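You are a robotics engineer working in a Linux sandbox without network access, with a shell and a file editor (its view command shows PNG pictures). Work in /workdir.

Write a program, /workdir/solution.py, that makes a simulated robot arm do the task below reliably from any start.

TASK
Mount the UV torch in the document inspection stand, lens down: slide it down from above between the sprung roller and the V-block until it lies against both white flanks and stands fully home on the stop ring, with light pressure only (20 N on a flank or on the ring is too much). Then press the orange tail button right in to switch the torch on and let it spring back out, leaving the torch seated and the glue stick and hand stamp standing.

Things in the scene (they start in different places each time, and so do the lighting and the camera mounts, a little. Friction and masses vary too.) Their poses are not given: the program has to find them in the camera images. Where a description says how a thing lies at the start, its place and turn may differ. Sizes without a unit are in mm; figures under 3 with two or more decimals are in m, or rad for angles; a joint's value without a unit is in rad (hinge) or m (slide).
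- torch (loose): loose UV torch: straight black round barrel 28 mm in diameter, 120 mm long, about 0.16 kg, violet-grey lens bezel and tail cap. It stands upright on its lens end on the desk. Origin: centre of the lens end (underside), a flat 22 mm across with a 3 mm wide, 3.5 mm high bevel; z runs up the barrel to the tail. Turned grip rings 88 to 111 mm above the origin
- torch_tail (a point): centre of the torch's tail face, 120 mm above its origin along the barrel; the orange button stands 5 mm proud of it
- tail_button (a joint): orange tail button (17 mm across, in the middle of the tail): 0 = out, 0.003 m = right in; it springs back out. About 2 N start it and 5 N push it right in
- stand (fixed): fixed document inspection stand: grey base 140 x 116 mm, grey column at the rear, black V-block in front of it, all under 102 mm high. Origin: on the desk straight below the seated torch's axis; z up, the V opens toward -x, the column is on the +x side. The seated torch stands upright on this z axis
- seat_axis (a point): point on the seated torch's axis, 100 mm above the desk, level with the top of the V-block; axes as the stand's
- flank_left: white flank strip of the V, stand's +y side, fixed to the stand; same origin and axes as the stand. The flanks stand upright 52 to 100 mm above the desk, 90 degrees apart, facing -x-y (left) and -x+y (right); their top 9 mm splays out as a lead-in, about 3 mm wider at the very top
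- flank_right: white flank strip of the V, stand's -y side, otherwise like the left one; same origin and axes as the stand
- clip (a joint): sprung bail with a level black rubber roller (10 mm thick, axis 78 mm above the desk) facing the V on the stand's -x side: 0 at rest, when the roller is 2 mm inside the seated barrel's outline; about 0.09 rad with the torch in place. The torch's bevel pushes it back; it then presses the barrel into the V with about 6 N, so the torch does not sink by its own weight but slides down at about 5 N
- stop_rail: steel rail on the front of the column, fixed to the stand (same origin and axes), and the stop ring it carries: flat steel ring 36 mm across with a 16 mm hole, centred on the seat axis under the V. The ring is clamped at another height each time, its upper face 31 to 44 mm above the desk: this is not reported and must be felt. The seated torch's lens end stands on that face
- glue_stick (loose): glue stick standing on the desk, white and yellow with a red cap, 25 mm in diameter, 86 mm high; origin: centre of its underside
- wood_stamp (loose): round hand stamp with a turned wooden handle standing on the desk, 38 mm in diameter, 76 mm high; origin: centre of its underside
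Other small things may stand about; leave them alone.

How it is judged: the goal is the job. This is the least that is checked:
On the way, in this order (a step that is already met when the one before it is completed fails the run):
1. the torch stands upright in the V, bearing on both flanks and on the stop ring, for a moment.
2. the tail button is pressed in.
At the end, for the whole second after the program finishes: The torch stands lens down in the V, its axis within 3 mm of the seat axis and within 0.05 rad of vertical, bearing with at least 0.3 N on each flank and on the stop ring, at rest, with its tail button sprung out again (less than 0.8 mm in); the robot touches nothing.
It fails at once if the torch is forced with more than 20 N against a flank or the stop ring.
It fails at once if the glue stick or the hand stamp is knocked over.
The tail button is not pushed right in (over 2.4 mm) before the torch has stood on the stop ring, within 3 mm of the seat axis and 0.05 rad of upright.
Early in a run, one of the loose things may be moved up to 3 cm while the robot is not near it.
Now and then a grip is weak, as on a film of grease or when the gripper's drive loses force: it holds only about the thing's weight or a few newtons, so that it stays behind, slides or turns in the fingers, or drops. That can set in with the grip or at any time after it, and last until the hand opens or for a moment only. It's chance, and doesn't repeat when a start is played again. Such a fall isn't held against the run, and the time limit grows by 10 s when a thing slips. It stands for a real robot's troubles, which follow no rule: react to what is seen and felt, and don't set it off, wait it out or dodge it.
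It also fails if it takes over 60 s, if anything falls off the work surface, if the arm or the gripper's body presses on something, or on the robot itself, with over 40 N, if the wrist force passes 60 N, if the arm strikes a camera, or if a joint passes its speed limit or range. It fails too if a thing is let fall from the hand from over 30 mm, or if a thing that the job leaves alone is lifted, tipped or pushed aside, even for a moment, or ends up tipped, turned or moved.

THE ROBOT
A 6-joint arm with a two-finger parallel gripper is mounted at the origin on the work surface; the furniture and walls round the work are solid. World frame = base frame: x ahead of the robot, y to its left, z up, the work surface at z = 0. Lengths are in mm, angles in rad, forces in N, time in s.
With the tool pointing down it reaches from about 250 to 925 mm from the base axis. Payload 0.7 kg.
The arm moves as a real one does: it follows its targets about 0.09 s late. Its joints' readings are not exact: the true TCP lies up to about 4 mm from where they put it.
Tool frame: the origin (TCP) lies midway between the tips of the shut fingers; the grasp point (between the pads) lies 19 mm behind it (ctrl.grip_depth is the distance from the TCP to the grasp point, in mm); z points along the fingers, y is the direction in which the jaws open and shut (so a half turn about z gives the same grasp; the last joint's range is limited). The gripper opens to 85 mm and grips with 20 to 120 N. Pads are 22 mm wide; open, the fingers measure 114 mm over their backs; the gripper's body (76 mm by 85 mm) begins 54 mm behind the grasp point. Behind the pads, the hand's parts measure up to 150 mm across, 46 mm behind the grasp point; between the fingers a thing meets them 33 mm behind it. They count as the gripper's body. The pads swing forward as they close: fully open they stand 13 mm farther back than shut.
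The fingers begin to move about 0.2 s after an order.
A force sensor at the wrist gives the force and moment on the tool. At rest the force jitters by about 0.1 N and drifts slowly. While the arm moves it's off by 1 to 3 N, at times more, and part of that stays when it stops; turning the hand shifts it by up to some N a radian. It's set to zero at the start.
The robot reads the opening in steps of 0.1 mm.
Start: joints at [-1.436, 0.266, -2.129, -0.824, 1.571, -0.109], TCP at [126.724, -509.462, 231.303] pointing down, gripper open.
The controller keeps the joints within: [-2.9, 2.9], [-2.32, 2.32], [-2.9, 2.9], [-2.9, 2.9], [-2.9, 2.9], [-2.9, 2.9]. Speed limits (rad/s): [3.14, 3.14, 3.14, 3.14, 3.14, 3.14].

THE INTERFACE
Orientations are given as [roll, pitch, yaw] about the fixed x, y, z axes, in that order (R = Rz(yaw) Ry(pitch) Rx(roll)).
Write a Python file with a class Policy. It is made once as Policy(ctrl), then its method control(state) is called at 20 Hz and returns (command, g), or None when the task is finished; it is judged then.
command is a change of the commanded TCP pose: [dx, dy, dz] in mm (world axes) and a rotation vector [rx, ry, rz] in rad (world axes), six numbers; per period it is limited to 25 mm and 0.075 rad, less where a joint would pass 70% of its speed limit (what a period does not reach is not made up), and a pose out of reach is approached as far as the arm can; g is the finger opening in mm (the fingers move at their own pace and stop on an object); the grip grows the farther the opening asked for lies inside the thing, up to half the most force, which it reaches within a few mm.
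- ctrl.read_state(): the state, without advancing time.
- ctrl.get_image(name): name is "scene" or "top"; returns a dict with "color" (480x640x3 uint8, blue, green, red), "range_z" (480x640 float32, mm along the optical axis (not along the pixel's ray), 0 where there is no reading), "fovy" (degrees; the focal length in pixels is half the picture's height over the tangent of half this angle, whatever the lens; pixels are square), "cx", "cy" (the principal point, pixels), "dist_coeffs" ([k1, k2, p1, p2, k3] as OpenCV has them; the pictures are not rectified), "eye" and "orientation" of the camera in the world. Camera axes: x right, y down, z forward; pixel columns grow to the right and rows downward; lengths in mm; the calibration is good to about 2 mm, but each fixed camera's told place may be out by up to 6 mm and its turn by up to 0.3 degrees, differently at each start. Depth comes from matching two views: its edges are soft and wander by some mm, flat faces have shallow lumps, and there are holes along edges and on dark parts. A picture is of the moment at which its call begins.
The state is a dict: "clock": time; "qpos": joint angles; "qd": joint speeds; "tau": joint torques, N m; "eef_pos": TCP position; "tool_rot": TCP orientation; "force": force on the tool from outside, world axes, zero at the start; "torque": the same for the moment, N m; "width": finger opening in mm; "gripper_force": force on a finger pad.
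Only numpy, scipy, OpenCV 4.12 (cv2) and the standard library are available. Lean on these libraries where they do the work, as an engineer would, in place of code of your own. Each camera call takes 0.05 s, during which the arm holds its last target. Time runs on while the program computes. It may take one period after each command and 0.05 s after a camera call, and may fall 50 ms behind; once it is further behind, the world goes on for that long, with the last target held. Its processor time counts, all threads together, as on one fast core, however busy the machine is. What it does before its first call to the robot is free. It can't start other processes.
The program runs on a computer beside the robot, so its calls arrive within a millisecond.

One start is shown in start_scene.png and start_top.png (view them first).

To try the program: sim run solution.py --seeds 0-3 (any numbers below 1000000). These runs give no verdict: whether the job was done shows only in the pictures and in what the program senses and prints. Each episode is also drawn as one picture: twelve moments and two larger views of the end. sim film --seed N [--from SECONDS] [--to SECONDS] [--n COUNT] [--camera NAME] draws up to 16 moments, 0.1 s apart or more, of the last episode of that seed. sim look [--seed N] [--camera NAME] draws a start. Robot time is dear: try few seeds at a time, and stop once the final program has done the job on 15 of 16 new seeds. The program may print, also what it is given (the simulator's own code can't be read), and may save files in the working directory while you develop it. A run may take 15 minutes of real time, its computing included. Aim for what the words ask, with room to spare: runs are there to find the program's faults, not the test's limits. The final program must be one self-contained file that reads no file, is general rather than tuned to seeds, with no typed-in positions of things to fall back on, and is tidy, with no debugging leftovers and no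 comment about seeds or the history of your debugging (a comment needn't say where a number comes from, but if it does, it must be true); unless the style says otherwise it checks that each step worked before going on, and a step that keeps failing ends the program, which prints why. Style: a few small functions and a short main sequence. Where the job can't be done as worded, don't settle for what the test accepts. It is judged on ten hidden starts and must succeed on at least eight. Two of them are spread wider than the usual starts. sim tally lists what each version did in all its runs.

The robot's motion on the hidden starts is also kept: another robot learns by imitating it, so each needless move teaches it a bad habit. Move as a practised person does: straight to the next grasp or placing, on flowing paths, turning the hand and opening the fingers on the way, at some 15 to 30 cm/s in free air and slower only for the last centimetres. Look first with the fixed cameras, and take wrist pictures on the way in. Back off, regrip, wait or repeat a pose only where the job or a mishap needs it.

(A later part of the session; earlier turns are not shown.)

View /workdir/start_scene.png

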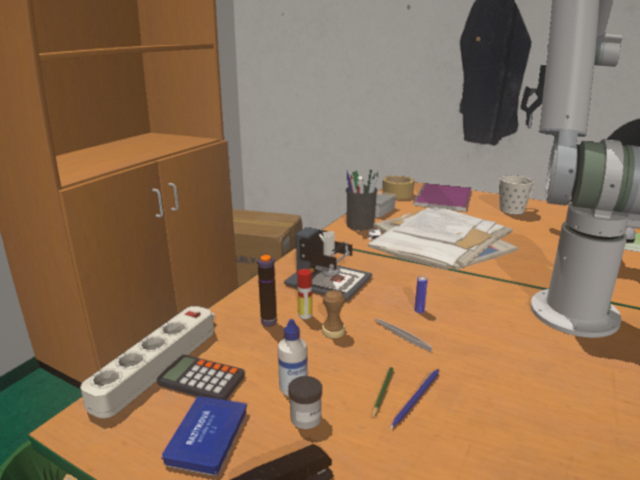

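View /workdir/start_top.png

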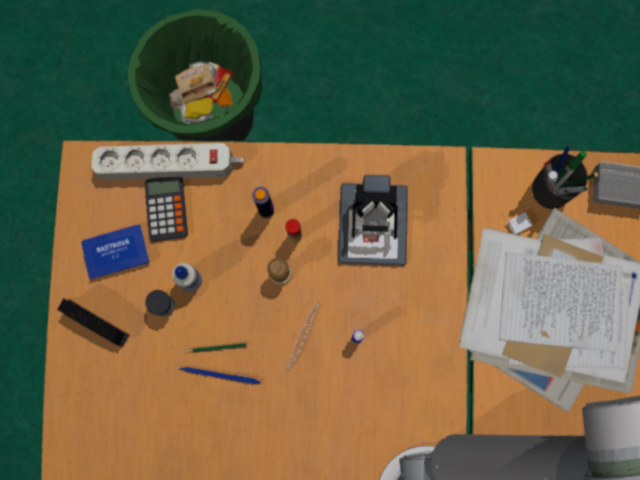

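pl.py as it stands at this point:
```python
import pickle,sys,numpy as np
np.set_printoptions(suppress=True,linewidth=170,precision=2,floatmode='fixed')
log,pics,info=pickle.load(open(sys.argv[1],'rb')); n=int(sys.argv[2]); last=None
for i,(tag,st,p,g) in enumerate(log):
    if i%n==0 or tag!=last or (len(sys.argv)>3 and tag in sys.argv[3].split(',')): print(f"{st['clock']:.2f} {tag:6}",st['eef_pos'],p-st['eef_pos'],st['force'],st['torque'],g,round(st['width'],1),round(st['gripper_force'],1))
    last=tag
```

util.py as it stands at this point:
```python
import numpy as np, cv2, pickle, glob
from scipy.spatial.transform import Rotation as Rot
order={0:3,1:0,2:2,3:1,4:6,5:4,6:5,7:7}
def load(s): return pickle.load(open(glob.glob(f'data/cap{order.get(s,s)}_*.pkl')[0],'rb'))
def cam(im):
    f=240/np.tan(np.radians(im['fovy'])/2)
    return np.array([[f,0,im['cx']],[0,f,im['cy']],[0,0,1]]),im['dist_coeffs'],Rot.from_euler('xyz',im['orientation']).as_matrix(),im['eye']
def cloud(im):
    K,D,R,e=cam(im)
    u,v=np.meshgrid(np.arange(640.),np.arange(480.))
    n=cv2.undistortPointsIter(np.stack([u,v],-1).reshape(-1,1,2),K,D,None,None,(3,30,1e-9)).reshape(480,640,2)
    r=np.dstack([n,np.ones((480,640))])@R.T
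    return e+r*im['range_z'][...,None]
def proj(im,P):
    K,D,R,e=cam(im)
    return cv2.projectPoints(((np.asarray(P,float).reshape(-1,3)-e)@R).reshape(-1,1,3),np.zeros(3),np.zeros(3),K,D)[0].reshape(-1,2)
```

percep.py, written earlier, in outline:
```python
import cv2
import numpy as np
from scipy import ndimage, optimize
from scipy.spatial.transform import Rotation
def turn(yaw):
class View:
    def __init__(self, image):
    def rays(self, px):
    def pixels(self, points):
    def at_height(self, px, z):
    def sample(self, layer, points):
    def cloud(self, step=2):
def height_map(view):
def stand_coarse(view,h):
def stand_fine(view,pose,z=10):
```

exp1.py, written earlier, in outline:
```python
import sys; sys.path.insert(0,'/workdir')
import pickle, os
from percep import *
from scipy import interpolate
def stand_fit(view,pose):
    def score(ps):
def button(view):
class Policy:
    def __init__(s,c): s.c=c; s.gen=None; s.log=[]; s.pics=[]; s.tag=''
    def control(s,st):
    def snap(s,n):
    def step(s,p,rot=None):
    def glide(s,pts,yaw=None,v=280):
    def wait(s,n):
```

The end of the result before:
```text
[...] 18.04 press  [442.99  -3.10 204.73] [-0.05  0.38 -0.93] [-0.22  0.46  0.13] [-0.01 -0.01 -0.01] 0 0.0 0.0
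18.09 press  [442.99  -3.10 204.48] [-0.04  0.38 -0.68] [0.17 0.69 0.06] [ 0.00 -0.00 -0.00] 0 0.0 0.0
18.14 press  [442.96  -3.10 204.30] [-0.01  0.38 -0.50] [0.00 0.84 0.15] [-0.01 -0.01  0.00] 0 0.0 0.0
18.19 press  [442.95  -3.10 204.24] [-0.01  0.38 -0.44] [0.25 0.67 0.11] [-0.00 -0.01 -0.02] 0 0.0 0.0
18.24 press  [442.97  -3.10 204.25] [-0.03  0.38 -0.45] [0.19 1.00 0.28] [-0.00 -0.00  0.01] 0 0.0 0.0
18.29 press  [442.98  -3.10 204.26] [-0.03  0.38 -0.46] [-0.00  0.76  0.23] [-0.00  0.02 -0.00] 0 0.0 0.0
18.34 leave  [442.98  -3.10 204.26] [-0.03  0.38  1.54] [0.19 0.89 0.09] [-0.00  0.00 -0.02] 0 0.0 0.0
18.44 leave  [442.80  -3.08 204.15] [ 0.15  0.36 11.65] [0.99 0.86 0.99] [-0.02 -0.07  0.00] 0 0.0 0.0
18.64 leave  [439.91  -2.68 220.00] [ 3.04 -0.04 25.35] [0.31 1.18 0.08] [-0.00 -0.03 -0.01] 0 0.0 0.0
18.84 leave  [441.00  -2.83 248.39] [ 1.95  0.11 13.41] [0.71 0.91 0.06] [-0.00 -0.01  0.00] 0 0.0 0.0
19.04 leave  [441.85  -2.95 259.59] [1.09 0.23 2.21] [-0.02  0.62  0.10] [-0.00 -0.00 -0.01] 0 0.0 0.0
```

```bash
cd /workdir; python3 pl.py data/e1_383.pkl 1000 close | head -32| cut -c1-150; python3 pl.py data/e1_383.pkl 1 | grep carry | head -12; cat > v5.py <<'E'
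from util import *
rows=[]
for f in ('383','519'):
    log,pics,info=pickle.load(open(f'data/e1_{f}.pkl','rb')); row=[]
    for k in (2,5,6,7,4):
        tag,n,st,im=pics[k]; p=st['eef_pos']; c=proj(im,p+[0,0,40 if n=='scene' else 150])[0].astype(int); S=3
        big=cv2.resize(cv2.copyMakeBorder(im['color'],200,200,200,200,0)[c[1]+200-130:c[1]+200+110,c[0]+200-65:c[0]+200+65],None,fx=S,fy=S,interpolation=cv2.INTER_CUBIC)
        big=(255*(big/255)**.6).astype('u1')
        for z in range(0,300,50):
            q=(proj(im,p+[0,0,z])[0]-c+[65.5,130.5])*S; cv2.circle(big,tuple(q.astype(int).tolist()),2,(0,255,0),-1)
        row.append(big)
    rows.append(np.hstack(row))
cv2.imwrite('pics/z.png',np.vstack(rows))
E
python3 v5.py
```

View /workdir/pics/z.png

```text
0.00 go     [ 126.68 -509.16  230.79] [1.62 1.17 0.06] [0.00 0.00 0.00] [0.01 0.01 0.00] 70 85.4 0.0
4.29 down   [384.01 327.88 152.13] [-0.62 -0.09 -4.13] [0.73 0.94 0.08] [ 0.00 -0.01  0.02] 70 70.0 0.0
5.09 close  [383.02 327.15  87.81] [0.37 0.64 0.19] [ 0.51  0.88 -0.18] [ 0.02 -0.02  0.02] 20 70.0 0.0
5.19 close  [383.34 327.36  88.05] [ 0.05  0.43 -0.05] [0.63 0.91 0.41] [ 0.01 -0.01  0.00] 20 70.0 0.0
5.24 close  [383.35 327.37  88.06] [ 0.04  0.42 -0.06] [0.44 0.98 0.21] [ 0.02 -0.01  0.02] 20 70.0 0.0
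5.29 close  [383.36 327.37  88.06] [ 0.03  0.42 -0.06] [0.52 1.01 0.25] [ 0.00 -0.00  0.03] 20 70.0 0.0
5.34 close  [383.36 327.38  88.06] [ 0.03  0.41 -0.06] [0.75 0.98 0.17] [ 0.01 -0.01  0.01] 20 70.0 0.0
5.39 close  [383.36 327.38  88.06] [ 0.03  0.41 -0.06] [0.70 1.05 0.08] [ 0.02 -0.01  0.02] 20 64.2 0.0
5.44 close  [383.36 327.38  88.06] [ 0.03  0.41 -0.06] [0.83 0.95 0.42] [ 0.01 -0.02  0.01] 20 57.0 0.0
5.49 close  [383.38 327.33  88.06] [ 0.01  0.46 -0.06] [0.97 0.92 0.04] [-0.01 -0.00  0.02] 20 49.6 0.0
5.54 close  [383.39 327.33  88.06] [ 0.00  0.46 -0.06] [0.89 1.11 0.35] [ 0.01 -0.01  0.01] 20 41.9 0.0
5.59 close  [383.39 327.33  88.06] [ 0.00  0.46 -0.06] [0.80 1.03 0.11] [ 0.02 -0.02  0.01] 20 34.3 0.0
5.64 close  [383.39 327.33  88.06] [ 0.00  0.46 -0.06] [0.80 1.02 0.01] [ 0.02 -0.01  0.02] 20 26.8 0.0
5.69 close  [383.38 327.33  88.06] [ 0.00  0.46 -0.06] [0.64 0.81 0.22] [ 0.00 -0.01  0.01] 20 20.6 0.0
5.74 close  [383.38 327.33  88.06] [ 0.00  0.46 -0.06] [0.62 1.01 0.17] [ 0.01 -0.01  0.02] 20 20.0 0.0
5.79 close  [383.39 327.33  88.06] [ 0.00  0.46 -0.06] [0.62 0.86 0.09] [0.01 0.01 0.02] 20 20.0 0.0
5.84 close  [383.39 327.33  88.06] [ 0.00  0.46 -0.06] [0.91 0.80 0.25] [ 0.01 -0.01  0.02] 20 20.0 0.0
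5.89 close  [383.39 327.33  88.06] [ 0.00  0.46 -0.06] [0.57 0.99 0.13] [ 0.01 -0.01  0.03] 20 20.0 0.0
5.94 close  [383.39 327.33  88.06] [ 0.00  0.46 -0.06] [0.61 1.02 0.34] [ 0.01 -0.01  0.01] 20 20.0 0.0
5.99 close  [383.39 327.33  88.06] [ 0.00  0.46 -0.06] [0.44 0.97 0.17] [0.00 0.00 0.02] 20 20.0 0.0
6.04 close  [383.38 327.33  88.06] [ 0.00  0.46 -0.06] [0.76 0.89 0.23] [ 0.01 -0.00  0.02] 20 20.0 0.0
6.09 close  [383.39 327.33  88.06] [ 0.00  0.46 -0.06] [0.67 1.01 0.12] [ 0.00 -0.01  0.02] 20 20.0 0.0
6.14 close  [383.39 327.33  88.06] [ 0.00  0.46 -0.06] [0.56 0.92 0.25] [ 0.00 -0.00  0.02] 20 20.0 0.0
6.19 close  [383.39 327.33  88.06] [ 0.00  0.46 -0.06] [0.78 0.90 0.12] [ 0.01 -0.01  0.02] 20 20.0 0.0
6.24 close  [383.39 327.33  88.06] [ 0.00  0.46 -0.06] [0.74 0.83 0.24] [ 0.00 -0.01  0.00] 20 20.0 0.0
6.29 close  [383.39 327.33  88.06] [ 0.00  0.46 -0.06] [0.72 1.08 0.23] [ 0.02 -0.01  0.02] 20 20.0 0.0
6.34 carry  [383.33 327.40  88.06] [0.06 0.39 1.94] [0.45 1.07 0.16] [ 0.01 -0.01  0.01] 20 20.0 0.0
7.84 hover  [470.31 171.35 204.86] [ 1.14 -3.64 -8.86] [0.37 3.44 0.31] [-0.01 -0.01  0.05] 20 20.0 0.0
8.34 enter  [471.39 167.61 196.81] [ 0.05  0.10 -1.61] [0.87 2.94 0.16] [0.02 0.01 0.05] 20 20.0 0.0
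9.79 side   [471.40 167.40 176.24] [ 0.16  0.44 -1.84] [0.57 2.85 0.49] [ 0.03 -0.01  0.06] 20 20.0 0.0
13.79 slide  [490.41 170.24 174.91] [ 0.41  0.38 -1.31] [ 0.78  3.21 -0.17] [ 0.03 -0.00  0.06] 20 20.0 0.0
25.04 hold   [498.94 171.80 102.38] [-0.54  0.39 -1.78] [-4.69  1.84 11.23] [-0.33  0.98 -0.01] 20 20.0 5.2
6.34 carry  [383.33 327.40  88.06] [0.06 0.39 1.94] [0.45 1.07 0.16] [ 0.01 -0.01  0.01] 20 20.0 0.0
6.44 carry  [383.17 327.58  88.07] [0.22 0.21 5.93] [ 0.74  1.02 -0.17] [0.01 0.00 0.00] 20 20.0 0.0
6.49 carry  [383.31 327.70  88.92] [ 0.08  0.09 11.08] [ 1.01  0.83 -0.49] [ 0.03 -0.03  0.03] 20 20.0 0.0
6.54 carry  [382.63 327.23  90.79] [ 0.77  0.54 17.21] [ 0.76  1.28 -0.70] [ 0.03 -0.02  0.02] 20 20.0 0.0
6.59 carry  [381.32 326.35  94.33] [ 2.11  1.37 23.67] [ 0.65  0.87 -1.02] [ 0.03 -0.02  0.02] 20 20.0 0.0
6.64 carry  [380.18 325.58 100.06] [ 3.33  1.99 29.93] [ 0.16  0.36 -1.02] [0.00 0.01 0.02] 20 20.0 0.0
6.69 carry  [379.87 325.37 108.24] [ 3.86  1.79 35.75] [-0.12 -0.06 -0.06] [ 0.01 -0.01  0.03] 20 20.0 0.0
6.74 carry  [379.92 325.40 118.60] [ 4.27  0.93 39.35] [ 0.68 -0.08 -0.06] [ 0.02 -0.02  0.01] 20 20.0 0.0
6.79 carry  [380.00 325.46 130.96] [ 5.10 -0.79 40.86] [ 0.05  0.98 -1.72] [ 0.03 -0.01  0.02] 20 20.0 0.0
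6.84 carry  [380.19 325.59 144.78] [ 6.69 -4.14 40.54] [ 0.68  1.88 -1.90] [ 0.03 -0.01  0.03] 20 20.0 0.0
6.89 carry  [380.38 325.57 159.09] [  9.76 -10.06  38.41] [ 0.74  0.95 -0.51] [0.06 0.02 0.02] 20 20.0 0.0
6.94 carry  [381.24 324.25 173.21] [ 13.92 -17.86  33.55] [-0.46  2.85  0.53] [0.08 0.02 0.03] 20 20.0 0.0
```

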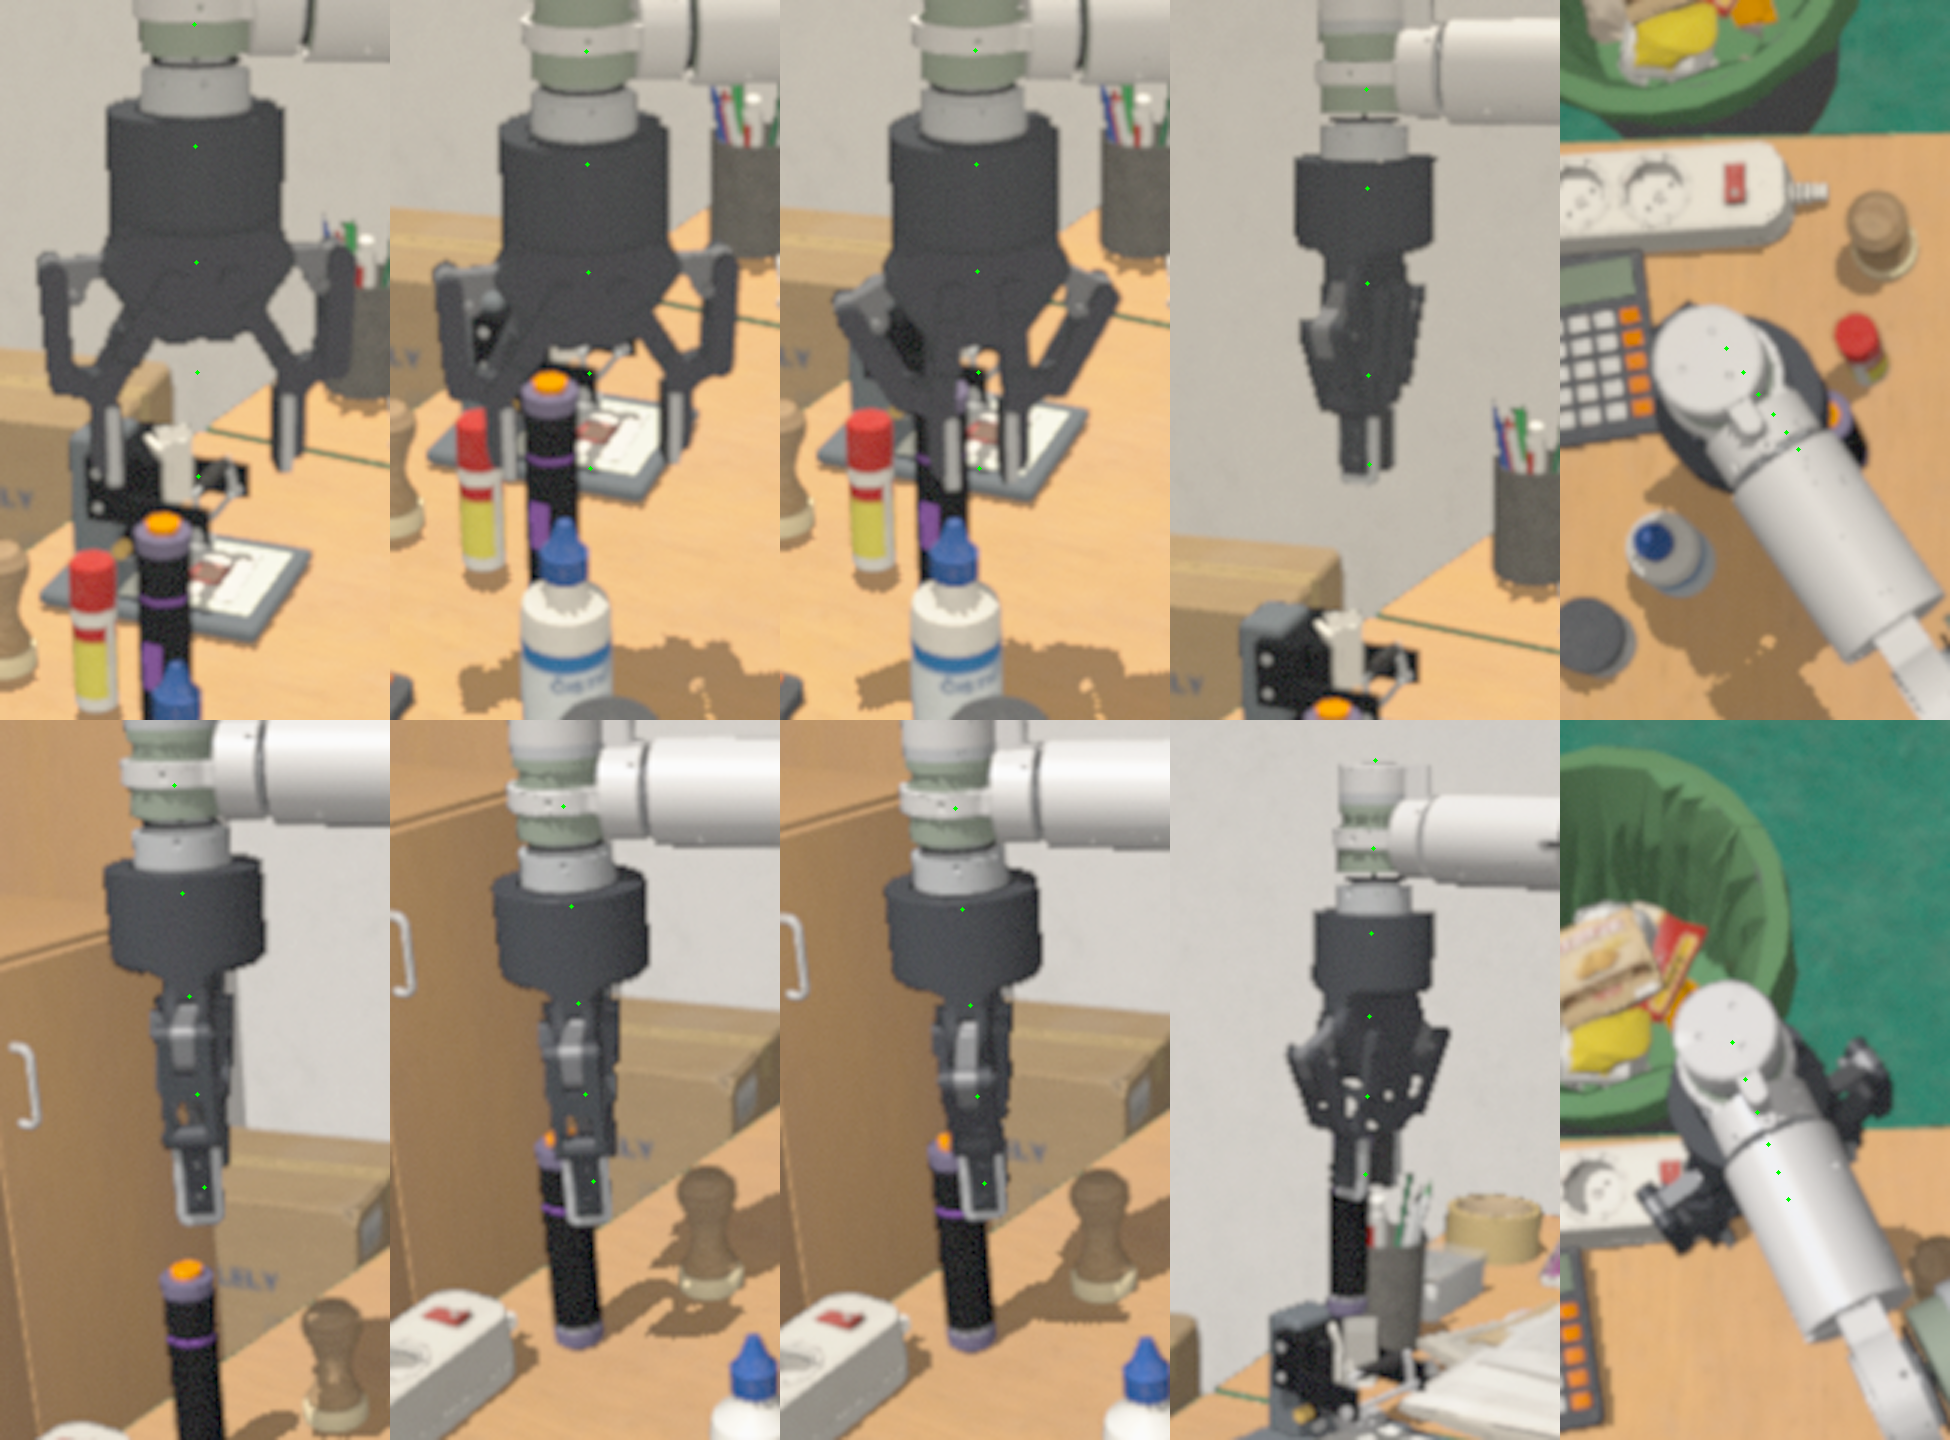

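```bash
cd /workdir; sim film --seed 1 --from 0 --to 4.4 --n 12 --camera top; cat > v6.py <<'E'
from util import *; from percep import *
from exp1 import button
row=[]
for f in ('383','519'):
    log,pics,info=pickle.load(open(f'data/e1_{f}.pkl','rb'))
    for tag,n,st,im in pics:
        v=View(im); p=st['eef_pos']
        if n=='top' and st['clock']>1:
            c=v.pixels(p+[0,0,252]).astype(int); row.append(cv2.resize(im['color'][max(c[1]-40,0):,c[0]-40:c[0]+40][:80],None,fx=6,fy=6,interpolation=cv2.INTER_CUBIC))
            print(f,p,c)
        if n=='scene' and st['clock']<4.5:
            c=v.pixels(info['torch']).astype(int); w=v.warmth[c[1]-14:c[1]+14,c[0]-20:c[0]+20]; y,x=ndimage.center_of_mass(w>.8); print(st['clock'],c,c[0]-20+x,c[1]-14+y)
    tag,n,st,im=pics[7]; v=View(im); p=st['eef_pos']
    z=np.arange(100,280,2.); print([(int(a),int(b)) for a,b in zip(z,v.sample(v.color.mean(2),(p+np.c_[0*z,0*z,z])[None])[0])])
cv2.imwrite('pics/z.png',np.hstack(row))
E
python3 v6.py; ls pics
```

View /workdir/pics/z.png

```text
picture: /workdir/pics/part_0_1.png
0.05 [314 268] 312.0816326530612 268.265306122449
4.0417 [314 268] 301.76363636363635 261.8363636363636
4.2917 [314 268] 301.6909090909091 261.6363636363636
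383 [383.9407685  327.81651253 151.95568844] [189 205]
383 [471.42127557 167.52602386 196.72708921] [320 122]
[(100, 27), (102, 26), (104, 26), (106, 25), (108, 28), (110, 25), (112, 28), (114, 28), (116, 30), (118, 32), (120, 32), (122, 32), (124, 34), (126, 33), (128, 32), (130, 32), (132, 33), (134, 33), (136, 33), (138, 34), (140, 32), (142, 33), (144, 31), (146, 32), (148, 32), (150, 33), (152, 33), (154, 33), (156, 33), (158, 32), (160, 32), (162, 36), (164, 74), (166, 113), (168, 119), (170, 118), (172, 118), (174, 118), (176, 118), (178, 118), (180, 117), (182, 98), (184, 53), (186, 60), (188, 84), (190, 85), (192, 84), (194, 84), (196, 84), (198, 84), (200, 87), (202, 108), (204, 131), (206, 136), (208, 137), (210, 138), (212, 132), (214, 94), (216, 85), (218, 84), (220, 84), (222, 83), (224, 84), (226, 88), (228, 105), (230, 118), (232, 119), (234, 126), (236, 136), (238, 136), (240, 136), (242, 136), (244, 136), (246, 136), (248, 141), (250, 169), (252, 154), (254, 145), (256, 144), (258, 144), (260, 144), (262, 144), (264, 145), (266, 145), (268, 147), (270, 146), (272, 146), (274, 145), (276, 145), (278, 145)]
0.05 [223 244] 225.97297297297297 250.21621621621622
4.0417 [223 244] 214.57894736842104 250.73684210526315
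4.2917 [223 244] 214.56756756756758 250.8108108108108
519 [520.23434577 293.82365166 151.97832455] [221 112]
519 [442.06099777  -2.30600707 196.85737831] [461 154]
[(100, 23), (102, 22), (104, 21), (106, 20), (108, 22), (110, 21), (112, 21), (114, 24), (116, 31), (118, 36), (120, 37), (122, 37), (124, 38), (126, 38), (128, 38), (130, 37), (132, 38), (134, 37), (136, 37), (138, 37), (140, 37), (142, 38), (144, 39), (146, 40), (148, 38), (150, 38), (152, 37), (154, 36), (156, 37), (158, 41), (160, 66), (162, 110), (164, 141), (166, 145), (168, 145), (170, 144), (172, 144), (174, 143), (176, 139), (178, 111), (180, 71), (182, 42), (184, 66), (186, 95), (188, 101), (190, 101), (192, 99), (194, 84), (196, 74), (198, 88), (200, 132), (202, 163), (204, 170), (206, 169), (208, 166), (210, 149), (212, 118), (214, 94), (216, 78), (218, 79), (220, 92), (222, 101), (224, 114), (226, 134), (228, 144), (230, 148), (232, 160), (234, 168), (236, 169), (238, 169), (240, 171), (242, 171), (244, 172), (246, 178), (248, 160), (250, 166), (252, 174), (254, 174), (256, 174), (258, 175), (260, 174), (262, 175), (264, 175), (266, 175), (268, 174), (270, 173), (272, 175), (274, 175), (276, 173), (278, 172)]
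all_scene.png
all_top.png
film_10_1.png
film_10_2.png
part_0_1.png
z.png
z2.png
```

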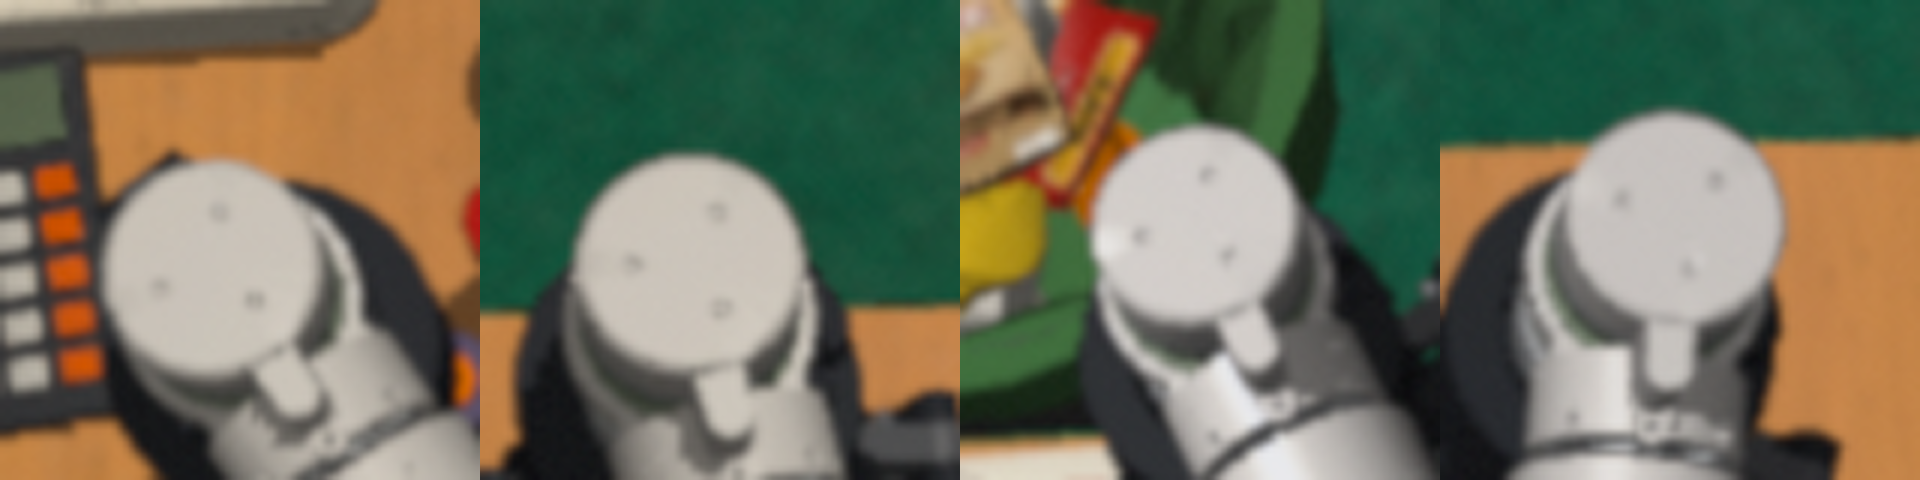

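View /workdir/pics/part_0_1.png

```bash
cd /workdir; cat > v7.py <<'E'
from util import *; from percep import *
def cap(v,st,H=250):
    c=st['eef_pos']-H*Rotation.from_euler('xyz',st['tool_rot']).as_matrix()[:,2]
    L=v.color.min(2); a=np.linspace(0,2*np.pi,48,endpoint=False); d=np.c_[np.cos(a),np.sin(a),0*a]
    best=np.r_[c,22.]
    for st_,n in ((1,14),(.2,5),(.1,3)):
        g=np.arange(-n,n+1)*st_; ps=best+np.stack(np.meshgrid(g,g,[0],[0] if st_==1 else g),-1).reshape(-1,4)
        sc=np.clip(v.sample(L,ps[:,None,:3]+(ps[:,None,3:]-1)*d)-v.sample(L,ps[:,None,:3]+(ps[:,None,3:]+1)*d),-100,100).mean(1); best=ps[sc.argmax()]
    return best-np.r_[c,0],sc.max()
for f in ('383','519'):
    log,pics,info=pickle.load(open(f'data/e1_{f}.pkl','rb'))
    for tag,n,st,im in pics:
        if n=='top' and st['clock']>1: print(f,cap(View(im),st))
for s in range(8):
    v=View(load(s)['top'][0]); h=height_map(v); lab,n=ndimage.label(cv2.dilate(h,np.ones((2,2)))>60)
    print(s,[((X0+CELL*np.array(ndimage.center_of_mass(lab==i))).astype(int).tolist(),int(h[lab==i].max())) for i in range(1,n+1) if (lab==i).sum()>6])
E
python3 v7.py
```

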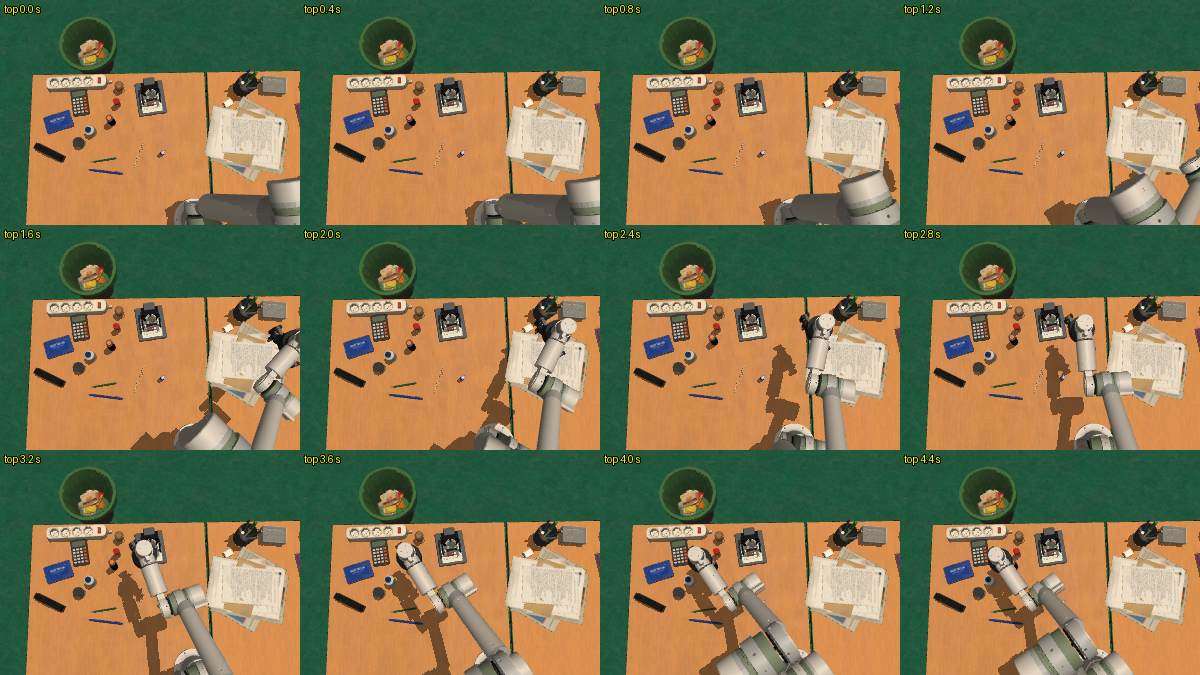

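```text
383 (array([-3.4,  7.9,  0. , 22.2]), np.float32(54.80194))
383 (array([-2.3,  7.5,  0. , 22.3]), np.float32(67.30129))
519 (array([ 7. ,  3.9,  0. , 22.3]), np.float32(68.44739))
519 (array([ 6.8,  0.8,  0. , 22.5]), np.float32(60.778423))
0 [([154, -232], 225), ([154, -115], 545), ([158, -73], 730), ([157, -159], 431), ([352, 408], 102), ([402, 294], 78), ([442, 239], 124), ([484, 101], 72), ([494, 327], 87), ([530, -221], 127), ([530, 89], 102)]
1 [([152, -196], 382), ([153, -174], 518), ([155, -81], 735), ([259, 129], 65), ([347, 409], 110), ([387, 332], 123), ([458, 306], 86), ([466, 165], 76), ([468, 136], 63), ([527, -215], 124), ([517, 175], 106), ([525, 298], 75)]
2 [([158, -78], 742), ([358, 403], 107), ([360, 295], 87), ([435, 4], 76), ([484, -14], 102), ([504, 223], 74), ([537, -225], 126), ([520, 296], 125)]
3 [([156, -78], 741), ([262, 114], 62), ([350, 400], 106), ([417, -26], 79), ([472, -12], 107), ([494, 125], 78), ([529, -224], 123), ([537, 288], 87), ([564, 81], 127), ([586, 75], 79)]
4 [([153, -78], 736), ([252, 118], 64), ([347, 404], 103), ([419, 311], 85), ([456, 16], 74), ([509, 16], 103), ([493, 240], 125), ([522, -222], 129), ([532, -285], 69), ([542, 203], 75)]
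5 [([157, -100], 742), ([162, -201], 379), ([163, -176], 525), ([168, -304], 110), ([168, -278], 156), ([312, 450], 63), ([350, 408], 109), ([405, 182], 85), ([427, 85], 76), ([433, 273], 74), ([480, 92], 104), ([530, -224], 128), ([508, 261], 123)]
6 [([157, -94], 741), ([163, -186], 427), ([162, -162], 471), ([166, -250], 247), ([168, -292], 123), ([351, 404], 109), ([370, 336], 127), ([406, 177], 76), ([472, 69], 79), ([487, 310], 88), ([520, 86], 104), ([530, -221], 131)]
7 [([158, -88], 741), ([164, -244], 372), ([352, 406], 108), ([449, 55], 77), ([504, 41], 107), ([485, 373], 77), ([493, 190], 90), ([504, 297], 128), ([535, -229], 126)]
```

```bash
cd /workdir; cat > solution.py <<'E'
"""Mount the UV torch in the inspection stand and switch it on (mm, rad, N, s).

The top camera finds the torch and the stand, and is tied to the arm by the round cap on
the wrist. The side camera watches the orange button between the fingers for slips.
The way into the V, the stop ring and the button are felt with the wrist sensor.
"""
from collections import deque

import cv2
import numpy as np
from scipy import interpolate, ndimage
from scipy.spatial.transform import Rotation

DT = 0.05
UP = np.array([0.0, 0.0, 1.0])

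BUTTON_TOP = 125            # above the lens end
GRIP_HEIGHT = 90            # TCP above the lens end: pads on the grip rings, palm clear of the button
OPEN, LOOSE, GRIP = 54, 42, 20      # finger openings
CARRY_HEIGHT = 140          # lens end above the desk
V_TOP, ROLLER_HEIGHT = 100, 78
RING_LOW, RING_HIGH = 31, 44
CAP_BEHIND_TCP, CAP_RADIUS = 250, 22.3      # the white cap on top of the wrist

# Edges of the stand seen from above, in its own frame: from, to, height, and the picture
# layer that is higher on the left of the edge.
STAND_EDGES = [
    ((-63.5, -50), (-63.5, 50), 5, "warmth"),       # base against the desk
    ((-55, 57), (68, 57), 10, "warmth"),
    ((68, -57), (-55, -57), 10, "warmth"),
    ((-54.5, 38), (-54.5, -38), 10, "light"),       # card on the base
    ((-35, 42), (-52, 42), 10, "light"),
    ((-52, -42), (-35, -42), 10, "light"),
    ((66.2, 18), (66.2, -18), 100, "warmth"),       # top of the column
    ((38.4, 18), (38.4, -18), 100, "light"),
    ((21.6, 9.1), (10.6, 20.1), 100, "light"),      # tops of the flanks
    ((10.6, -20.1), (21.6, -9.1), 100, "light"),
]


class Failure(Exception):
    """A step that cannot be done."""


def heading(yaw):
    return np.array([np.cos(yaw), np.sin(yaw), 0.0])


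def pointing_down(yaw):
    return Rotation.from_euler("xyz", [np.pi, 0, yaw])


def at_height(point, z):
    return np.array([point[0], point[1], z])


def flat_distance(a, b):
    return np.linalg.norm((a - b)[..., :2], axis=-1)


def grid(*axes):
    return np.stack(np.meshgrid(*axes, indexing="ij"), -1)


# ---------------------------------------------------------------- seeing

class View:
    """One rectified picture; shift corrects the camera's told place."""

    def __init__(self, image, shift):
        rows, cols = image["range_z"].shape
        f = rows / 2 / np.tan(np.radians(image["fovy"]) / 2)
        K = np.array([[f, 0, image["cx"]], [0, f, image["cy"]], [0, 0, 1]])
        maps = cv2.initUndistortRectifyMap(K, np.asarray(image["dist_coeffs"]), None, K,
                                           (cols, rows), cv2.CV_32FC1)
        self.depth = cv2.remap(image["range_z"], *maps, cv2.INTER_NEAREST)
        b, g, r = cv2.split(cv2.remap(image["color"], *maps, cv2.INTER_LINEAR).astype(np.float32))
        self.warmth = (r - b) / (r + b + 20)        # button 0.8, desk 0.4, grey and violet 0
        self.orange = self.warmth * ((g > 0.3 * r) & (g < 0.85 * r))
        self.light = np.log((b + g + r) / 3 + 10) / 2
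        self.white = np.minimum(np.minimum(b, g), r)
        self.eye = image["eye"] + shift
        self.P = K @ Rotation.from_euler("xyz", image["orientation"]).as_matrix().T

    def sample(self, layer, points):
        """A layer's values at a two-dimensional array of world points."""
        p = (points - self.eye) @ self.P.T
        return cv2.remap(layer, (p[..., :2] / p[..., 2:]).astype(np.float32), None, cv2.INTER_LINEAR)

    def cloud(self):
        """World points of every other depth pixel, with the desk brought to z = 0."""
        v, u = 2 * np.array(np.nonzero(self.depth[::2, ::2]))
        rays = np.c_[u, v, np.ones(len(u))] @ np.linalg.inv(self.P).T
        points = self.eye + rays * self.depth[v, u, None]
        return points - UP * np.median(points[abs(points[:, 2]) < 20, 2])


def desk_grid(cell, z):
    """Points over the desk ahead of the robot."""
    return grid(np.arange(150, 750, cell), np.arange(-300, 560, cell), [z])[:, :, 0]


def best_on_grid(score, guess, units, rounds):
    """Coarse-to-fine search; each round is (step, number of steps to either side)."""
    for step, n in rounds:
        steps = step * np.arange(-n, n + 1)
        trials = guess + grid(*[steps * unit for unit in units]).reshape(-1, len(units))
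        scores = score(trials)
        guess = trials[scores.argmax()]
    return guess, scores.max()


def match_turned(layers, places, model, radius, turns):
    """Best place, yaw and mean square error of model(x, y) in maps sampled at places."""
    cell = places[0, 1, 1] - places[0, 0, 1]
    n = int(radius / cell)
    patch = cell * grid(np.arange(-n, n + 1), np.arange(-n, n + 1), [0])[:, :, 0]
    found = []
    for yaw in np.linspace(-np.pi, np.pi, turns, endpoint=False):
        template = np.dstack(model(patch @ heading(yaw), patch @ heading(yaw + np.pi / 2)))
        errors = cv2.matchTemplate(np.float32(np.dstack(layers)), np.float32(template), cv2.TM_SQDIFF)
        error, _, (j, i), _ = cv2.minMaxLoc(errors)
        found.append((places[i + n, j + n], yaw, error / patch[..., 0].size))
    return min(found, key=lambda match: match[2])


def find_stand(top):
    """The stand's origin and yaw: roughly from its greyness and height, then from its edges."""
    def model(x, y):
        base = (abs(x - 6) < 70) & (abs(y) < 58)
        bail = (x > -29) & (x < 11) & (abs(y) < 36)
        block = (x >= 11) & (x < 66) & (abs(y) < 30)
        return base, (10 * base + 50 * bail + 90 * block) / 50

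    def edge_contrast(poses):
        c, s = np.cos(poses[:, 2:]), np.sin(poses[:, 2:])
        total = 0
        for a, b, z, layer in STAND_EDGES:
            left = np.array([a[1] - b[1], b[0] - a[0]]) / np.linalg.norm(np.subtract(a, b))
            sides = []
            for side in (1.2, -1.2):
                x, y = (np.linspace(a, b, 12) + side * left).T
                xs, ys = poses[:, :1] + c * x - s * y, poses[:, 1:2] + s * x + c * y
                sides.append(top.sample(getattr(top, layer), np.dstack([xs, ys, np.full_like(xs, z)])))
            total += np.clip((sides[0] - sides[1]) / 0.3, -1, 1).mean(1)
        return total / len(STAND_EDGES)

    cell, cloud = 4, top.cloud()
    places = desk_grid(cell, 10)
    ij = np.round((cloud - places[0, 0])[:, :2] / cell).astype(int)
    inside = np.all((ij >= 0) & (ij < places.shape[:2]), axis=1)
    heights = np.zeros(places.shape[:2], np.float32)
    np.maximum.at(heights, tuple(ij[inside].T), np.minimum(cloud[inside, 2], 150))
    grey = np.clip((0.3 - top.sample(top.warmth, places)) / 0.2, 0, 1)
    place, yaw, _ = match_turned([grey, cv2.dilate(heights, np.ones((2, 2))) / 50], places, model, 92, 36)
    pose, contrast = best_on_grid(edge_contrast, np.r_[place[:2], yaw], (1, 1, 1 / 65),
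                                  [(2, 5), (0.7, 2), (0.25, 2)])
    if contrast < 0.3:
        raise Failure("the stand is not to be seen")
    return at_height(pose, 0), pose[2]


def find_button(top, z=BUTTON_TOP):
    """The orange button in its violet rim, seen from above at height z, or None."""
    places = desk_grid(1.5, z - 1)
    reach = np.linalg.norm(1.5 * grid(np.arange(-8, 9), np.arange(-8, 9)), axis=-1)
    orange = top.sample(top.orange, places)
    rim = cv2.dilate(top.sample(top.warmth, places), np.uint8(abs(reach - 11.5) < 0.7))
    _, contrast, _, (j, i) = cv2.minMaxLoc((cv2.blur(orange, (5, 5)) - rim)[8:-8, 8:-8])
    if contrast < 0.4:
        return None
    window = np.s_[i:i + 17, j:j + 17]
    weight = np.clip(orange[window] - 0.6 * orange[i + 8, j + 8], 0, 0.2) * (reach < 11)
    return np.average(places[window], axis=(0, 1), weights=weight) + UP


def sight_button(side, near, across, along):
    """The button seen from the side, in the upright plane through near that faces the camera."""
    right = np.cross(near - side.eye, UP)
    right /= np.linalg.norm(right)
    places = near + grid(np.arange(-across, across + 1), np.arange(-along, along + 1)) @ [right, UP]
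    orange = ndimage.uniform_filter(side.sample(side.orange, places), (5, 3))
    cap = ndimage.uniform_filter(side.sample(side.warmth, places - 8 * UP), (5, 3))
    score = 2 * orange - np.maximum(cap, 0)
    peak = np.unravel_index(score.argmax(), score.shape)
    if score[peak] < 1.1:
        return None
    blobs, _ = ndimage.label(orange > 0.8 * orange[peak])
    return places[blobs == blobs[peak]].mean(0) + 1.5 * UP


def find_wrist_offset(top, state):
    """How far the wrist's cap appears from where the joints put it, or None."""
    cap = state["eef_pos"] + Rotation.from_euler("xyz", state["tool_rot"]).apply(-CAP_BEHIND_TCP * UP)
    spokes = np.array([heading(a) for a in np.linspace(0, 2 * np.pi, 48, endpoint=False)])

    def rim_contrast(offsets):
        centres = cap + np.pad(offsets, ((0, 0), (0, 1)))[:, None]
        inner, outer = (top.sample(top.white, centres + (CAP_RADIUS + d) * spokes) for d in (-1, 1))
        return np.clip(inner - outer, -80, 80).mean(1)

    offset, contrast = best_on_grid(rim_contrast, np.zeros(2), (1, 1), [(1, 16), (0.2, 5)])
    return at_height(offset, 0) if contrast > 15 else None


def clear_yaw(top, torch, wanted):
    """The hand's yaw nearest to wanted at which the open fingers are clear of tall neighbours."""
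    cloud = top.cloud()
    reach = flat_distance(cloud, torch)
    tall = cloud[(abs(cloud[:, 2] - 110) < 35) & (reach > 28) & (reach < 90)]

    def cost(yaw):
        fingers = torch + np.outer([-1, 1], heading(yaw + np.pi / 2)) * (OPEN / 2 + 8)
        room = flat_distance(tall[:, None], fingers).min(initial=24)
        return abs(yaw - wanted) - 0.3 * room

    return min(wanted + np.arange(-0.6, 2.5, 0.15), key=cost)


# ---------------------------------------------------------------- moving

class Robot:
    """The commanded pose, the latest state and the cameras' corrections."""

    def __init__(self, ctrl):
        self.ctrl = ctrl
        self.state = ctrl.read_state()
        self.pos = np.array(self.state["eef_pos"], float)
        self.rot = Rotation.from_euler("xyz", self.state["tool_rot"])
        self.velocity = np.zeros(3)
        self.opening = OPEN
        self.recent = deque([self.state], maxlen=5)
        self.shift = {"top": np.zeros(3), "scene": np.zeros(3)}

    def look(self, camera):
        self.state = self.ctrl.read_state()
        return View(self.ctrl.get_image(camera), self.shift[camera])

    def mean_force(self):
        return np.mean([state["force"] for state in self.recent], axis=0)

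    def holding(self):
        return self.state["width"] > 25

    def step(self, move=np.zeros(3), turn=np.zeros(3)):
        self.pos = self.pos + move
        self.rot = Rotation.from_rotvec(turn) * self.rot
        self.velocity = move / DT
        self.state = yield np.r_[move, turn], self.opening
        self.recent.append(self.state)

    def glide(self, points, rot=None, speed=280, end_speed=0, until=lambda: False):
        """Flow from the present motion along a spline guided by points, turning on the way."""
        v = np.linalg.norm(self.velocity)
        lead = [self.pos + 0.12 * self.velocity] if v > 50 else []
        guide = np.array([self.pos, *lead, *points])
        k = min(3, len(guide) - 1)
        knots = np.r_[[0] * k, np.linspace(0, 1, len(guide) - k + 1), [1] * k]
        path = interpolate.BSpline(knots, guide, k)(np.linspace(0, 1, 300))
        arc = np.r_[0, np.cumsum(np.linalg.norm(np.diff(path, axis=0), axis=1))]
        done = 0
        while done < arc[-1] and not until():
            left = arc[-1] - done
            v = min(v + 700 * DT, speed, np.sqrt(end_speed ** 2 + 800 * left))
            stride = min(v * DT, left)
            turn = ((rot if rot is not None else self.rot) * self.rot.inv()).as_rotvec()
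            turn *= stride / max(left - 0.25 * min(arc[-1], 240), stride)
            slower = min(1, 0.06 / max(np.linalg.norm(turn), 1e-9))
            done += stride * slower + 1e-9
            target = np.array([np.interp(done, arc, axis) for axis in path.T])
            yield from self.step(target - self.pos, turn * slower)

    def fingers(self, opening):
        """Open or shut the fingers and wait until they arrive or stop on something."""
        self.opening = opening
        for n in range(24):
            yield from self.step()
            width = self.state["width"]
            stopped = n > 6 and abs(width - self.recent[-2]["width"]) < 0.2
            if stopped or abs(width - opening) < 2:
                return

    def feel_down(self, zero, force, speed, give=0.0):
        """One step down, slower as the resistance nears force. True once it is held up there."""
        felt = self.state["force"] - zero
        down = np.clip(3 * (force + 1 - felt[2]), -20, speed)
        yield from self.step(at_height(give * felt, -down * DT))
        sunk = self.recent[0]["eef_pos"][2] - self.state["eef_pos"][2]
        return (self.mean_force() - zero)[2] > force - 1 and sunk < 0.3


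# ---------------------------------------------------------------- the job

def survey(robot):
    """Find the torch and the stand, and line the side camera up with the top one."""
    top, side = robot.look("top"), robot.look("scene")
    button = find_button(top)
    if button is None:
        raise Failure("no upright torch is to be seen")
    sighted = sight_button(side, button, 25, 20)
    if sighted is not None:
        robot.shift["scene"] = button - sighted
    seat, yaw = find_stand(top)
    ray = seat - side.eye
    return button, seat, heading(yaw), np.arctan2(ray[1], ray[0])


def approach(robot, button, hand_yaw):
    """Swing toward the torch and look again just before the hand hides it."""
    middle = (robot.pos + button) / 2
    middle *= max(1, 460 / np.linalg.norm(middle[:2]))
    yield from robot.glide([at_height(middle, 230), at_height(button, 215), button], pointing_down(hand_yaw),
                           until=lambda: flat_distance(robot.pos, button) < 140)
    top = robot.look("top")
    offset = find_wrist_offset(top, robot.state)
    if offset is None:
        raise Failure("the wrist is not to be seen")
    for camera in robot.shift:
        robot.shift[camera] = robot.shift[camera] - offset
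    top.eye -= offset
    return top, offset


def grasp(robot, top, hand_yaw):
    """Take the standing torch by its grip rings. True if it is between the pads."""
    button = find_button(top)
    if button is None:
        raise Failure("the torch is no longer standing")
    robot.opening = OPEN
    yield from robot.glide([at_height(button, z) for z in (205, 160, GRIP_HEIGHT)],
                           pointing_down(clear_yaw(top, button, hand_yaw)), speed=240)
    yield from robot.fingers(GRIP)
    return robot.holding()


def measure_hang(robot):
    """How far the lens end is below the TCP, from the button between the fingers, or None."""
    side = robot.look("scene")
    tcp = robot.state["eef_pos"]
    button = sight_button(side, tcp + 32 * UP, 10, 28)
    return None if button is None else tcp[2] - button[2] + BUTTON_TOP


def carry(robot, entry, hand_yaw):
    """Carry the torch to just above the V. Returns its hang, or None if it was lost."""
    start, z = robot.pos, CARRY_HEIGHT + GRIP_HEIGHT
    way = [start + 70 * UP, *np.linspace(at_height(start, z), at_height(entry, z), 4), at_height(entry, z - 30)]
    yield from robot.glide(way, pointing_down(hand_yaw), speed=250,
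                           until=lambda: not robot.holding() or flat_distance(robot.pos, entry) < 12)
    hang = measure_hang(robot) or GRIP_HEIGHT
    if robot.holding():
        yield from robot.glide([at_height(entry, V_TOP + hang + d) for d in (20, 5)], end_speed=20,
                               until=lambda: not robot.holding())
    return hang if robot.holding() else None


def slide(robot, hang, zero):
    """Slide the torch down, giving way sideways, until it is held up. False if the grip slips."""
    drag, looked = [], V_TOP - 6
    while True:
        lens = robot.pos[2] - hang
        if lens < RING_LOW - 8 or not robot.holding():
            raise Failure("the torch did not meet the stop ring")
        if lens < looked - 6:
            looked, seen = lens, measure_hang(robot)
            if seen is not None and seen < hang - 3:
                return False
        if RING_HIGH + 4 < lens < ROLLER_HEIGHT - 14:
            drag.append((robot.state["force"] - zero)[2])
        if lens > RING_HIGH + 3:
            force, speed = 13, 20 if lens > ROLLER_HEIGHT - 6 else 35
        else:
            force, speed = np.median(drag or [6]) + 4, 7
        if (yield from robot.feel_down(zero, force, speed, give=0.05)):
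            return True


def seat_torch(robot, hang, inward):
    """Bring the torch home on the stop ring. Returns the height of its button."""
    for _ in range(3):
        yield from robot.step(-20 * DT * UP)
    zero = robot.mean_force()
    for _ in range(5):
        firm = yield from slide(robot, hang, zero)
        lens = robot.state["eef_pos"][2] - hang
        if firm and lens < RING_HIGH + 4:
            return lens + BUTTON_TOP
        if firm:
            print("the torch is caught on the way in: shifting it")
            aside = -5 if lens > V_TOP - 8 else 3
            yield from robot.glide([robot.pos + 6 * UP, robot.pos + 6 * UP + aside * inward], speed=40)
        else:
            print("the torch slides in the fingers: gripping it anew")
            yield from robot.fingers(LOOSE)
            yield from robot.glide([robot.pos + (GRIP_HEIGHT - (measure_hang(robot) or hang - 8)) * UP], speed=60)
            yield from robot.fingers(GRIP)
            hang = measure_hang(robot) or GRIP_HEIGHT
    raise Failure("the torch will not go home in the stand")


def switch_on(robot, button_z):
    """Let go, press the button right in with the shut fingertips, and leave."""
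    button = at_height(robot.state["eef_pos"], button_z)
    yield from robot.fingers(LOOSE)
    yield from robot.glide([button + 16 * UP], speed=150, until=lambda: robot.pos[2] > button_z - 5)
    robot.opening = 0
    yield from robot.glide([button + 16 * UP], speed=150)
    yield from robot.fingers(0)
    zero = robot.mean_force()
    yield from robot.glide([button + 4 * UP], speed=50, end_speed=10)
    touched = None
    while not (yield from robot.feel_down(zero, 8, 10)):
        if touched is None and (robot.state["force"] - zero)[2] > 1:
            touched = robot.state["eef_pos"][2]
        if robot.pos[2] < button_z - 14:
            raise Failure("the fingertips did not meet the button")
    print("stroke", touched - robot.state["eef_pos"][2])
    yield from robot.glide([robot.pos + 45 * UP], speed=150)
    if sight_button(robot.look("scene"), button, 8, 8) is None:
        raise Failure("the torch is not standing in the stand")


def job(robot):
    button, seat, inward, hand_yaw = survey(robot)
    top, offset = yield from approach(robot, button, hand_yaw)
    entry = seat - offset + inward
    yield from grasp(robot, top, hand_yaw)
    hang = yield from carry(robot, entry, hand_yaw)
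    if hang is None:
        raise Failure("lost")
    button_z = yield from seat_torch(robot, hang, inward)
    yield from switch_on(robot, button_z)
    print("the torch is seated and switched on")


class Policy:
    def __init__(self, ctrl):
        self.robot = Robot(ctrl)
        self.job = job(self.robot)
        self.started = False

    def control(self, state):
        try:
            command = self.job.send(state if self.started else None)
        except StopIteration:
            return None
        except Failure as reason:
            print("giving up:", reason)
            return None
        self.started = True
        return command
E
cat > dbg_tail.py <<'E'

import pickle, sys, time
LOG=[];PICS=[];INFO={}
def _wrap(name):
    f=globals()[name]
    def g(*a,**k):
        r=f(*a,**k); INFO.setdefault(name,[]).append(r); return r
    globals()[name]=g
for _n in ('find_button','find_stand','sight_button','find_wrist_offset','clear_yaw','measure_hang'): _wrap(_n)
class _C:
    def __init__(s,c): s.c=c
    def read_state(s): return s.c.read_state()
    def get_image(s,n):
        st=s.c.read_state(); im=s.c.get_image(n); PICS.append(('',n,st,im)); return im
_P=Policy
class Policy(_P):
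    def __init__(s,c): _P.__init__(s,_C(c))
    def control(s,st):
        r=_P.control(s,st); g=s.job; names=[]
        while g is not None and g.gi_frame is not None: names.append(g.gi_code.co_name); g=g.gi_yieldfrom
        LOG.append(('/'.join(names[1:-1][:3]),st,s.robot.pos.copy(),s.robot.opening))
        if r is None:
            np.set_printoptions(suppress=True,precision=1)
            b=INFO['find_button'][0]; fn='data/r_%d_%d.pkl'%(b[0],b[1]); pickle.dump((LOG,PICS,INFO),open(fn,'wb'))
            print(fn,'btn',*INFO['find_button'],'off',INFO.get('find_wrist_offset'),'yaw',np.round(INFO.get('clear_yaw',[]),2).tolist())
            print('hang',[h and round(float(h),1) for h in INFO.get('measure_hang',[])])
        return r
E
cat > t1.py <<'E'
from util import load; from solution import *; import time,pickle
np.set_printoptions(suppress=True,precision=2)
for s in range(8):
    d=load(s); t=time.time(); top=View(d['top'][0],0); t1=time.time(); side=View(d['scene'][0],0); t2=time.time(); b=find_button(top); t3=time.time(); sb=sight_button(side,b,25,20); st=find_stand(top); t4=time.time(); y=clear_yaw(top,b,-1.1)
    print(s,b,sb-b,st,round(y,2),np.diff([t,t1,t2,t3,t4,time.time()])*1000)
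for f in ('383','519'):
    log,pics,info=pickle.load(open(f'data/e1_{f}.pkl','rb'))
    for tag,n,st,im in pics:
        if n=='top' and st['clock']>1: print(f,find_wrist_offset(View(im,0),st))
E
python3 t1.py
```

```text
0 [443.75 235.21 125.  ] [-7.2  -4.38 -1.42] (array([495.75,  93.55,   0.  ]), np.float64(-0.18530215596866398)) -1.1 [ 9.05  5.69 17.07 98.    6.55]
1 [383.5  327.64 125.  ] [2.91 1.61 0.18] (array([477.55, 168.45,   0.  ]), np.float64(0.1329944636609712)) -1.1 [ 6.25  2.7  18.67 97.01  5.74]
2 [519.57 294.01 125.  ] [-2.96 -2.43 -9.82] (array([447.75,  -4.  ,   0.  ]), np.float64(-0.2875273888604044)) -1.1 [  5.95   3.85  17.18 101.96   6.4 ]
3 [563.97  77.96 125.  ] [ 3.93  2.46 -0.91] (array([434.95, -16.25,   0.  ]), np.float64(0.06607138673789428)) -1.1 [ 3.55  3.06 14.1  98.78  5.83]
4 [487.84 236.84 125.  ] [4.89 3.14 3.14] (array([467.55,  16.  ,   0.  ]), np.float64(0.07145600212250967)) -1.1 [ 3.03  2.73 17.99 98.3   5.58]
5 [503.02 261.18 125.  ] [5.82 4.03 2.36] (array([440.95,  87.75,   0.  ]), np.float64(0.18145600212250967)) -1.1 [ 2.73  2.65 12.98 98.83  5.2 ]
6 [367.36 338.84 125.  ] [4.69 2.44 1.89] (array([485.75,  74.95,   0.  ]), np.float64(0.26060431193732747)) -1.1 [ 2.88  2.49 17.16 94.79  5.33]
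7 [499.78 293.43 125.  ] [-3.01 -2.38 -4.21] (array([467.3,  56. ,   0. ]), np.float64(-0.3944504657834813)) -1.1 [ 2.98  2.82 13.56 95.47  5.01]
383 [-3.4  8.   0. ]
383 [-2.2  7.4  0. ]
519 [7. 4. 0.]
519 [6.8 1.  0. ]
```

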